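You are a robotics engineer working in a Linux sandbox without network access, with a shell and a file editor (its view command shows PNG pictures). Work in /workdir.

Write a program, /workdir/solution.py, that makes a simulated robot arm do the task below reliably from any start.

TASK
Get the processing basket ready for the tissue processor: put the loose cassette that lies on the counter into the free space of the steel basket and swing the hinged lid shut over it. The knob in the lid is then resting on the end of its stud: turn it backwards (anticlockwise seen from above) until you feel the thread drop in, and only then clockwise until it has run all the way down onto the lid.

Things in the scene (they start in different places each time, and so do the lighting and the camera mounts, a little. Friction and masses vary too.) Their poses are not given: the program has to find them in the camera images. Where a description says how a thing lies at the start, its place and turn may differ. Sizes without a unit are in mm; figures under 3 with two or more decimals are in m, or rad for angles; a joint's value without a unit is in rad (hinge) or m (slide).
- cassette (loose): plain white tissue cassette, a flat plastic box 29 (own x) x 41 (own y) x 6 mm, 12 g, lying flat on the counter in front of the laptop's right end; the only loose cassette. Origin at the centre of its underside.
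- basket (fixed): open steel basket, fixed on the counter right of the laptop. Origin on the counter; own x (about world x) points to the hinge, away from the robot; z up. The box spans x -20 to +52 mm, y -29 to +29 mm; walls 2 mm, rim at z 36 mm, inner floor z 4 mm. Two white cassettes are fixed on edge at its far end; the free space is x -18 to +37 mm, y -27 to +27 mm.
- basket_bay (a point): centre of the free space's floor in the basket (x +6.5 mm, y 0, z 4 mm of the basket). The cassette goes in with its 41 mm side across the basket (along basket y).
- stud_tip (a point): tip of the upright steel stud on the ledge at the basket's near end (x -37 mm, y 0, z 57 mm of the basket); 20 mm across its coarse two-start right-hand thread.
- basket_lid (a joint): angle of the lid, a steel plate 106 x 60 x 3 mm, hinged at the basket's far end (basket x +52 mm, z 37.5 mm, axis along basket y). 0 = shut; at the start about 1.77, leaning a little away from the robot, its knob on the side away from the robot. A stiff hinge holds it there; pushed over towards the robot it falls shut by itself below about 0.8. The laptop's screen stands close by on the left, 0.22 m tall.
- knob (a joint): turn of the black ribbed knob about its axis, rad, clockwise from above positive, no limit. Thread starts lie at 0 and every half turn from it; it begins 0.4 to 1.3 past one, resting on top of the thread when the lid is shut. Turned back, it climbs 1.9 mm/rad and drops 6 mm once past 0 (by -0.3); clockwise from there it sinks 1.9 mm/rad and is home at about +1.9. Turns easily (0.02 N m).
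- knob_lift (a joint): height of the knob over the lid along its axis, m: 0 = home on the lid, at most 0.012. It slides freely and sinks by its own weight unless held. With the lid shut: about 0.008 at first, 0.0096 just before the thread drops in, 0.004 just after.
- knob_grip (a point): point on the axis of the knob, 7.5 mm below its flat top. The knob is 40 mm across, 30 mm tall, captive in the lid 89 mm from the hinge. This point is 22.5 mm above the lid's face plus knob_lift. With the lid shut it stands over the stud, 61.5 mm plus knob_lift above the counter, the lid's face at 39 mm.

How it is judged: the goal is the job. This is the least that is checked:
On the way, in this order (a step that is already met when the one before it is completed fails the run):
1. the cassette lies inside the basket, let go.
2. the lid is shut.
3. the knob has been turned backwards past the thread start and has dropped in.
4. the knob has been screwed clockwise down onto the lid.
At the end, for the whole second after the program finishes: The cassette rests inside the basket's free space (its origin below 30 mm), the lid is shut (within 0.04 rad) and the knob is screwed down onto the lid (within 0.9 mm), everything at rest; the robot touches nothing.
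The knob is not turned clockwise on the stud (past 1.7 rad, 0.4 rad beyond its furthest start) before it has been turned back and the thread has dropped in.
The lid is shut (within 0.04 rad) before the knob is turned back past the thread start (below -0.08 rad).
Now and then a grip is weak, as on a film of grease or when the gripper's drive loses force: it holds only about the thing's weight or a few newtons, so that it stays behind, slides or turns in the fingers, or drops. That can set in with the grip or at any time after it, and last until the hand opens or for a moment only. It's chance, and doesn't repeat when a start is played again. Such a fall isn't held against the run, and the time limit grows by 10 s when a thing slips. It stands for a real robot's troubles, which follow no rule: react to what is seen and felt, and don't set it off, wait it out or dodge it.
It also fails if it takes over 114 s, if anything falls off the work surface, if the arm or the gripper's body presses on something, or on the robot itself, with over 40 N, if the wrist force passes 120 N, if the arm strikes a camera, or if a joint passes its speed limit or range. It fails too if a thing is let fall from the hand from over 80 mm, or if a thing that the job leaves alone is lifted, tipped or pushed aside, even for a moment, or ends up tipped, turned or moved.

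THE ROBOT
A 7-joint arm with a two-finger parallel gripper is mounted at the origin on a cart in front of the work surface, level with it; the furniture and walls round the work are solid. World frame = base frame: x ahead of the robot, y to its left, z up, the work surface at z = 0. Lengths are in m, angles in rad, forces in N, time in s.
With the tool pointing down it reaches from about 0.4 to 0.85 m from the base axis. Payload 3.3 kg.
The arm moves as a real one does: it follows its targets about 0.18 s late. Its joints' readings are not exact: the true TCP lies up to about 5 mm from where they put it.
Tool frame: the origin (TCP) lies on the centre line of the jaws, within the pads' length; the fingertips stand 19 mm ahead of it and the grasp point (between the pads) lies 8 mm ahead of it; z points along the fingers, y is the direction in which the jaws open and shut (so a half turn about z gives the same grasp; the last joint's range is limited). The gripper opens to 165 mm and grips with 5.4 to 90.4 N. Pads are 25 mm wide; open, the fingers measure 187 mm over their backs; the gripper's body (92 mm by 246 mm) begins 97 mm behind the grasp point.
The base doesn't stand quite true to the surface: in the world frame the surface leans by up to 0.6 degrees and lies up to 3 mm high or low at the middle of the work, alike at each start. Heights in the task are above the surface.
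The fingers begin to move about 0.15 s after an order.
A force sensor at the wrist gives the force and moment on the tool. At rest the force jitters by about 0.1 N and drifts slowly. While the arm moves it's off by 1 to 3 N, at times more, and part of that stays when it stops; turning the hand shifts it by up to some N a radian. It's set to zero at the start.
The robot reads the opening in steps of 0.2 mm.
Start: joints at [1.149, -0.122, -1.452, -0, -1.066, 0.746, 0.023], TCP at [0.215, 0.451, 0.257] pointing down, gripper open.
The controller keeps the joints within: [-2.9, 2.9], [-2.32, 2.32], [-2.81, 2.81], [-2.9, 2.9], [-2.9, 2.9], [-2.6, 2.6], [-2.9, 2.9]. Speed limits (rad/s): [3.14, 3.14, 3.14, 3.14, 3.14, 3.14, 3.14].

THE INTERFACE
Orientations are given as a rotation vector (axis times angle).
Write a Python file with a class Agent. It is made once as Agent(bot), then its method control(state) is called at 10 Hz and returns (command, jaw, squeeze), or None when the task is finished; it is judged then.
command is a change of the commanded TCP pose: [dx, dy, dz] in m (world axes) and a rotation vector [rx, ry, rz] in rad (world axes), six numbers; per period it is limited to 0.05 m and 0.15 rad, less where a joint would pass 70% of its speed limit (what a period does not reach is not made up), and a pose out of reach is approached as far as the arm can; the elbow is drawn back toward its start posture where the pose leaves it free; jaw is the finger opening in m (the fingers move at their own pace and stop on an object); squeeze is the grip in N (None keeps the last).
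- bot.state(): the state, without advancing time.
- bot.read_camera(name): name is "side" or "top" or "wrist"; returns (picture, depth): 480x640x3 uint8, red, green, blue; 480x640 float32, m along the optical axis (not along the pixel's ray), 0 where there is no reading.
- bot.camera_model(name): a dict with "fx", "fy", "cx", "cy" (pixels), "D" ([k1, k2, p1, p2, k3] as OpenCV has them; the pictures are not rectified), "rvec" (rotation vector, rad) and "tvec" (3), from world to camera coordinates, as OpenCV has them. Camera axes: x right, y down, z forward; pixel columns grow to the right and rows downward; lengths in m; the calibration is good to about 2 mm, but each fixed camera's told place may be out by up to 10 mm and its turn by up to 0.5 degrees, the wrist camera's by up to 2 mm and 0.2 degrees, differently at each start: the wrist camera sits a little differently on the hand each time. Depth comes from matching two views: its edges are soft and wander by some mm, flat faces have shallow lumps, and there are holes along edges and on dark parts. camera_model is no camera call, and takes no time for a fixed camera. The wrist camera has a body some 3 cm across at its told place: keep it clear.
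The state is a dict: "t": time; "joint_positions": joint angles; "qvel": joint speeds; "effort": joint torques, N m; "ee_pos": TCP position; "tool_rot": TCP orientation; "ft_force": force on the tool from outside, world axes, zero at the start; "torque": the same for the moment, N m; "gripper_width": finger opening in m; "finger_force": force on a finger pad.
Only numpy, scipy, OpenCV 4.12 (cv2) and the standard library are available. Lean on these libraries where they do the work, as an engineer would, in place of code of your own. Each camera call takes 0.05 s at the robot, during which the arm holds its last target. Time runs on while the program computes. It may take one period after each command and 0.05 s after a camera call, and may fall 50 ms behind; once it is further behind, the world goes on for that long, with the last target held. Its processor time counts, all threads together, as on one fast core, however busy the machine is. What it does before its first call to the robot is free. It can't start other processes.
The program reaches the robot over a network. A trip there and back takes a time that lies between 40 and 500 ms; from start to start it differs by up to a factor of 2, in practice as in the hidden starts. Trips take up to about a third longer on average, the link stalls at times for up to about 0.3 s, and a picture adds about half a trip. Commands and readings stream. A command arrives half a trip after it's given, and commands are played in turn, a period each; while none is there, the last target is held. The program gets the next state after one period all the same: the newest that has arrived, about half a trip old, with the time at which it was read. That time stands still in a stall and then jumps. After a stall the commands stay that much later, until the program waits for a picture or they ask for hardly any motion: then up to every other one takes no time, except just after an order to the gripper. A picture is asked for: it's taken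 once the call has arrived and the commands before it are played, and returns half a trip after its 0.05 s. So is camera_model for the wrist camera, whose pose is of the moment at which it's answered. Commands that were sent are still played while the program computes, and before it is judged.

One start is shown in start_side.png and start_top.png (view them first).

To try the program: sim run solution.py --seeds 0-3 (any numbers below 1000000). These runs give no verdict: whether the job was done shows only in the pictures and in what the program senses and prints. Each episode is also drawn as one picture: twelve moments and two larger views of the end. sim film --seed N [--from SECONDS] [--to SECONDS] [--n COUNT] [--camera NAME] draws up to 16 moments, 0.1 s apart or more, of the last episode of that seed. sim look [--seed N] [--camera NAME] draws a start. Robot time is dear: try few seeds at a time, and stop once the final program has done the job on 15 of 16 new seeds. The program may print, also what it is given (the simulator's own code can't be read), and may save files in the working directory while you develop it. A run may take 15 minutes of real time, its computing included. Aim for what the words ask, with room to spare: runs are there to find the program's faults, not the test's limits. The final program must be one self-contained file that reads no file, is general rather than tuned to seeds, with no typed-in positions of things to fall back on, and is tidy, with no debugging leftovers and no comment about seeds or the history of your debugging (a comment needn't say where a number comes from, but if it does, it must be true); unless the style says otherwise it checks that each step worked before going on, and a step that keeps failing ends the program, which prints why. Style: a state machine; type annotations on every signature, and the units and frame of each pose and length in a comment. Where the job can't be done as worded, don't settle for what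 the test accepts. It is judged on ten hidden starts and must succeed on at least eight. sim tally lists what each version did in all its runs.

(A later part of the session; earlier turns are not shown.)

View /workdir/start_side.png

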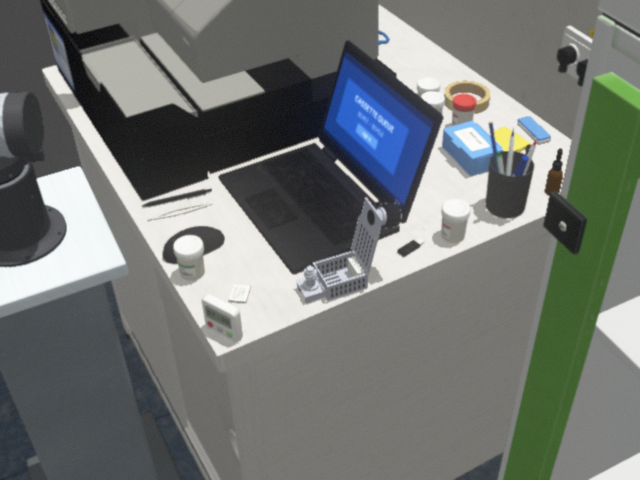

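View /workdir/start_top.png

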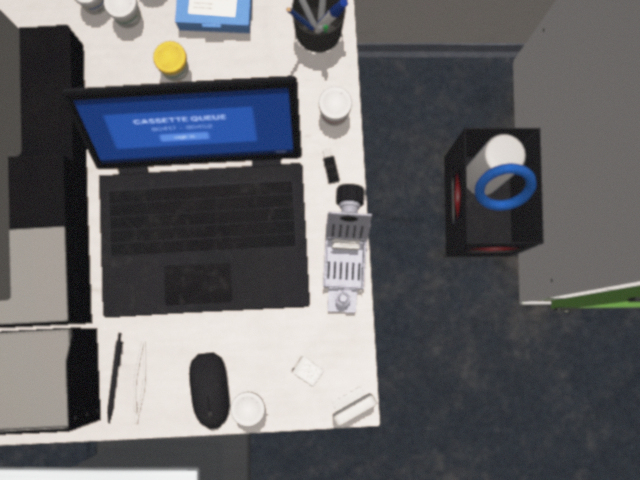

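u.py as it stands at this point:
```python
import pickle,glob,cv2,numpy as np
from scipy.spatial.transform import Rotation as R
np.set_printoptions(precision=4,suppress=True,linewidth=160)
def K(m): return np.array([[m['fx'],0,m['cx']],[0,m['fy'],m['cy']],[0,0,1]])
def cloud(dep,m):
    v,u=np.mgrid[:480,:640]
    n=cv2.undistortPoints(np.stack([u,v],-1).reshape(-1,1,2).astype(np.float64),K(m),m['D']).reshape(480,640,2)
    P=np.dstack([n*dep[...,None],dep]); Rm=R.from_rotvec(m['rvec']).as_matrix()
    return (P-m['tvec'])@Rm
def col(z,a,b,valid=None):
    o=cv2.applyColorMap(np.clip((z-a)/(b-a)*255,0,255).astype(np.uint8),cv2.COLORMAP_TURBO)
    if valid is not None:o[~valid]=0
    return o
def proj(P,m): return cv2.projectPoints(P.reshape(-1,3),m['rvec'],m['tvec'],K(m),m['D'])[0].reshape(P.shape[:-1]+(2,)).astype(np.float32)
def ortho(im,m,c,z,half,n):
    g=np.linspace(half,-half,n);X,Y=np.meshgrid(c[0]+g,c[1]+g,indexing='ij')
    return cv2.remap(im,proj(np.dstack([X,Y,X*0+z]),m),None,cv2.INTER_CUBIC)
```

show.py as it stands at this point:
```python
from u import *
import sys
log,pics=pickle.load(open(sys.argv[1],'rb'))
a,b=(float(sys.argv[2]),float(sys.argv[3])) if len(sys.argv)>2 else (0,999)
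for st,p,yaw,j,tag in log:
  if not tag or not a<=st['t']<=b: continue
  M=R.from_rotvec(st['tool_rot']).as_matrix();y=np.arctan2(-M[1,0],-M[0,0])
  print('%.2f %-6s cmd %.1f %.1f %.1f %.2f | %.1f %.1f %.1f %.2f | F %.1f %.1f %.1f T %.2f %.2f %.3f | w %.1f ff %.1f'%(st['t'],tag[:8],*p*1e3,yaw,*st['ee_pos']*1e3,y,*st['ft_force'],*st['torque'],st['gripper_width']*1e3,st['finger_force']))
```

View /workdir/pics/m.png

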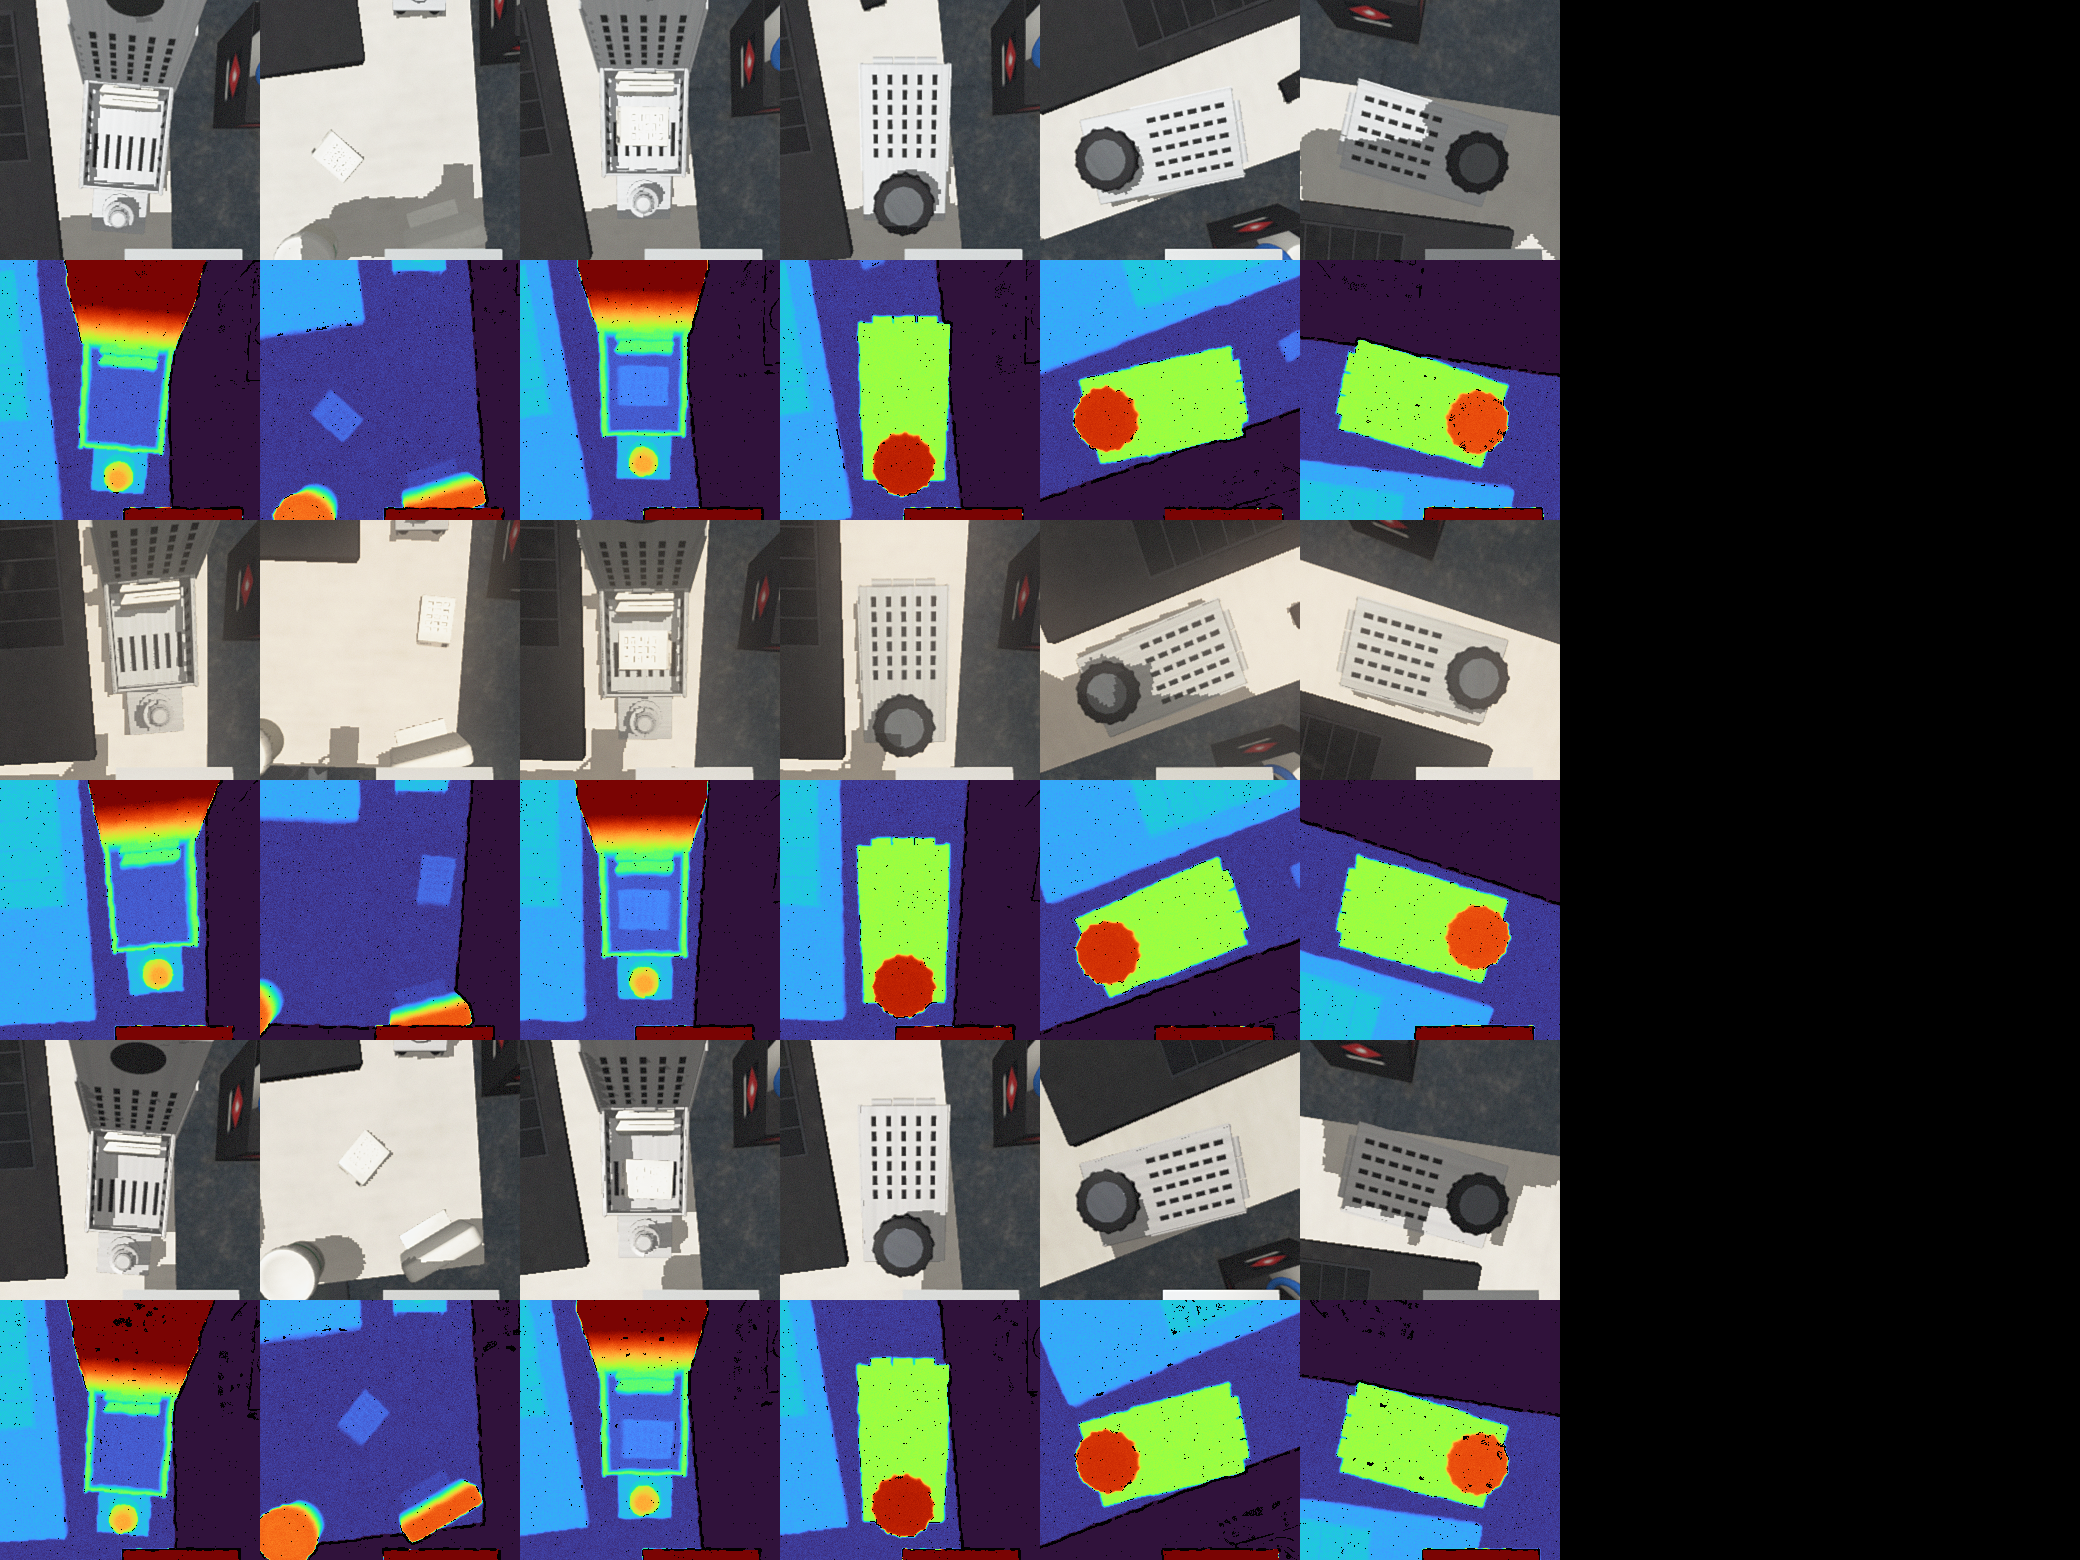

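```bash
cd /workdir; cat > rel.py <<'E'
from u import *
import sys,solution as S
mt=cv2.matchTemplate;o=[]
def spy(a,t,m,**k):
    r=mt(a,t,m,**k);c,w=cv2.minMaxLoc(r)[2]
    if not o:o.append(t)
    o.append(a[w:w+t.shape[0],c:c+t.shape[1]]);return r
cv2.matchTemplate=spy
for f in sys.argv[1:]:
  for c,a,m,st in pickle.load(open(f,'rb'))[1]:
    if c=='top': S.spot_basket(S.make_view(*a,m))
cv2.imwrite('pics/m.png',cv2.resize(col(np.hstack(o),0,.15)[::-1],None,fx=8,fy=8,interpolation=0))
E
python3 rel.py data/s?.pkl data/p1.pkl data/p2.pkl; python3 show.py data/s0.pkl 25.5 32|awk 'NR%2'
```

View /workdir/pics/m.png

```text
25.51 SHUT_LID cmd 544.2 -385.4 138.9 -0.08 | 536.4 -383.5 170.2 -0.07 | F 5.9 -5.2 0.5 T -0.16 -0.21 0.044 | w 77.9 ff 0.0
25.72 SHUT_LID cmd 544.2 -385.4 138.9 -0.08 | 544.0 -384.8 155.9 -0.07 | F 3.8 -4.0 0.3 T -0.18 -0.19 0.046 | w 77.9 ff 0.0
25.78 SHUT_LID cmd 544.2 -385.4 138.9 -0.08 | 544.1 -385.0 150.3 -0.07 | F 4.2 -3.4 -0.4 T -0.15 -0.15 0.046 | w 77.9 ff 0.0
26.08 SHUT_LID cmd 544.2 -385.4 138.9 -0.08 | 542.2 -386.7 139.8 -0.08 | F 3.3 -5.1 0.5 T -0.24 -0.06 0.048 | w 77.9 ff 0.0
26.33 SHUT_LID cmd 544.2 -385.4 138.9 -0.08 | 543.1 -385.6 139.3 -0.08 | F 4.4 -4.3 0.2 T -0.15 -0.13 0.049 | w 77.9 ff 0.0
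26.53 SHUT_LID cmd 544.2 -385.4 138.9 -0.08 | 543.4 -385.1 139.1 -0.08 | F 4.2 -4.1 -0.0 T -0.15 -0.13 0.056 | w 77.9 ff 0.0
26.72 SHUT_LID cmd 544.2 -385.4 138.9 -0.08 | 543.6 -384.9 139.0 -0.08 | F 4.1 -4.1 0.1 T -0.16 -0.13 0.047 | w 65.4 ff 0.0
26.92 SHUT_LID cmd 544.2 -385.4 138.9 -0.08 | 543.8 -386.0 139.0 -0.08 | F 4.3 -6.6 0.5 T -0.84 -0.09 -0.062 | w 59.9 ff 6.0
27.09 SHUT_LID cmd 543.6 -386.0 139.0 -0.08 | 543.8 -386.0 139.0 -0.08 | F 4.3 -6.7 0.5 T -0.82 -0.11 -0.112 | w 59.9 ff 6.0
27.32 SHUT_LID cmd 539.8 -385.7 139.7 -0.08 | 543.8 -386.0 139.0 -0.08 | F 5.3 -7.1 0.5 T -0.96 -0.31 -0.176 | w 59.9 ff 6.0
27.50 SHUT_LID cmd 532.6 -385.1 140.5 -0.08 | 543.7 -385.9 139.0 -0.08 | F 5.3 -8.1 1.1 T -1.21 -0.35 -0.120 | w 59.9 ff 6.0
27.70 SHUT_LID cmd 522.5 -384.4 140.6 -0.08 | 543.5 -385.9 139.0 -0.08 | F 5.8 -8.8 2.7 T -1.44 -0.49 -0.058 | w 59.9 ff 6.0
27.92 SHUT_LID cmd 510.3 -383.4 139.3 -0.08 | 540.8 -385.7 139.6 -0.07 | F 7.2 -8.7 3.0 T -1.24 -0.73 0.045 | w 59.9 ff 6.0
28.12 SHUT_LID cmd 496.9 -382.4 135.7 -0.08 | 533.3 -385.0 140.6 -0.07 | F 7.0 -7.7 4.3 T -1.22 -0.81 0.334 | w 59.9 ff 6.0
28.33 SHUT_LID cmd 483.1 -381.4 129.5 -0.08 | 522.0 -384.0 141.1 -0.07 | F 5.7 -7.4 6.2 T -1.31 -0.63 0.323 | w 59.9 ff 6.0
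28.42 SHUT_LID cmd 470.2 -380.4 120.7 -0.08 | 516.8 -383.6 140.8 -0.07 | F 4.7 -8.3 7.1 T -1.27 -0.53 0.306 | w 60.1 ff 6.0
28.73 SHUT_LID cmd 459.0 -379.5 109.8 -0.08 | 494.1 -381.5 135.9 -0.07 | F 2.3 -8.6 6.2 T -1.58 0.07 0.205 | w 60.1 ff 6.1
28.93 SHUT_LID cmd 450.2 -378.9 97.5 -0.08 | 487.0 -381.0 133.1 -0.07 | F 3.4 -8.2 6.9 T -1.44 0.15 0.193 | w 60.1 ff 6.1
29.11 SHUT_LID cmd 444.0 -378.4 85.0 -0.08 | 477.0 -380.1 127.8 -0.07 | F 2.3 -8.0 7.0 T -1.58 0.44 0.131 | w 60.1 ff 6.1
29.28 SHUT_LID cmd 440.2 -378.1 73.3 -0.08 | 465.6 -379.2 119.5 -0.08 | F -0.3 -9.4 4.9 T -1.62 0.58 0.077 | w 60.1 ff 6.0
29.51 SHUT_LID cmd 438.3 -378.0 63.4 -0.08 | 453.0 -378.1 106.4 -0.08 | F 0.5 -8.5 2.4 T -1.73 0.56 0.043 | w 60.1 ff 6.0
29.73 SHUT_LID cmd 437.6 -377.9 56.1 -0.08 | 443.7 -377.4 92.1 -0.08 | F 1.4 -10.4 0.6 T -1.94 0.35 0.029 | w 60.1 ff 6.0
29.93 SHUT_LID cmd 437.5 -377.9 52.2 -0.08 | 438.3 -377.0 79.7 -0.08 | F 2.2 -10.3 0.3 T -1.98 0.34 0.022 | w 59.9 ff 6.0
30.12 SHUT_LID cmd 437.5 -377.9 51.7 -0.08 | 435.4 -376.8 70.0 -0.08 | F 1.8 -11.3 1.1 T -1.95 0.31 0.030 | w 59.9 ff 6.0
30.31 SHUT_LID cmd 437.5 -377.9 51.7 -0.08 | 433.9 -376.8 62.5 -0.08 | F 2.0 -10.7 0.3 T -1.91 0.38 0.022 | w 59.9 ff 6.0
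30.52 SHUT_LID cmd 437.5 -377.9 51.7 -0.08 | 433.2 -376.7 55.9 -0.08 | F 1.5 -11.3 0.0 T -1.93 0.44 0.015 | w 59.9 ff 6.0
30.73 SHUT_LID cmd 437.5 -377.9 51.7 -0.08 | 433.0 -376.8 53.1 -0.08 | F 1.0 -10.9 0.9 T -1.88 0.49 0.014 | w 59.9 ff 6.0
30.92 SHUT_LID cmd 437.5 -377.9 51.7 -0.08 | 433.0 -376.7 52.6 -0.08 | F 1.3 -11.0 0.9 T -1.87 0.52 0.010 | w 59.9 ff 6.0
31.11 SHUT_LID cmd 437.5 -377.9 51.7 -0.08 | 433.0 -376.8 52.6 -0.08 | F 1.2 -11.0 1.0 T -1.87 0.51 0.013 | w 59.9 ff 6.0
31.33 CHECK_SH cmd 437.5 -377.9 55.3 -0.08 | 436.0 -372.2 51.5 -0.07 | F 4.3 -3.6 0.4 T -0.11 -0.15 0.056 | w 77.3 ff 0.0
31.51 CHECK_SH cmd 437.5 -377.9 77.0 -0.08 | 435.7 -375.0 51.2 -0.07 | F 3.9 -3.9 0.6 T -0.15 -0.13 0.058 | w 77.9 ff 0.0
31.73 CHECK_SH cmd 437.3 -378.0 102.2 -0.08 | 435.6 -376.3 51.0 -0.08 | F 4.1 -3.9 0.2 T -0.15 -0.13 0.047 | w 77.9 ff 0.0
31.82 CHECK_SH cmd 422.3 -380.6 112.2 -0.08 | 435.7 -376.6 52.3 -0.08 | F 5.1 -3.9 -0.8 T -0.17 -0.16 0.047 | w 77.9 ff 0.0
```

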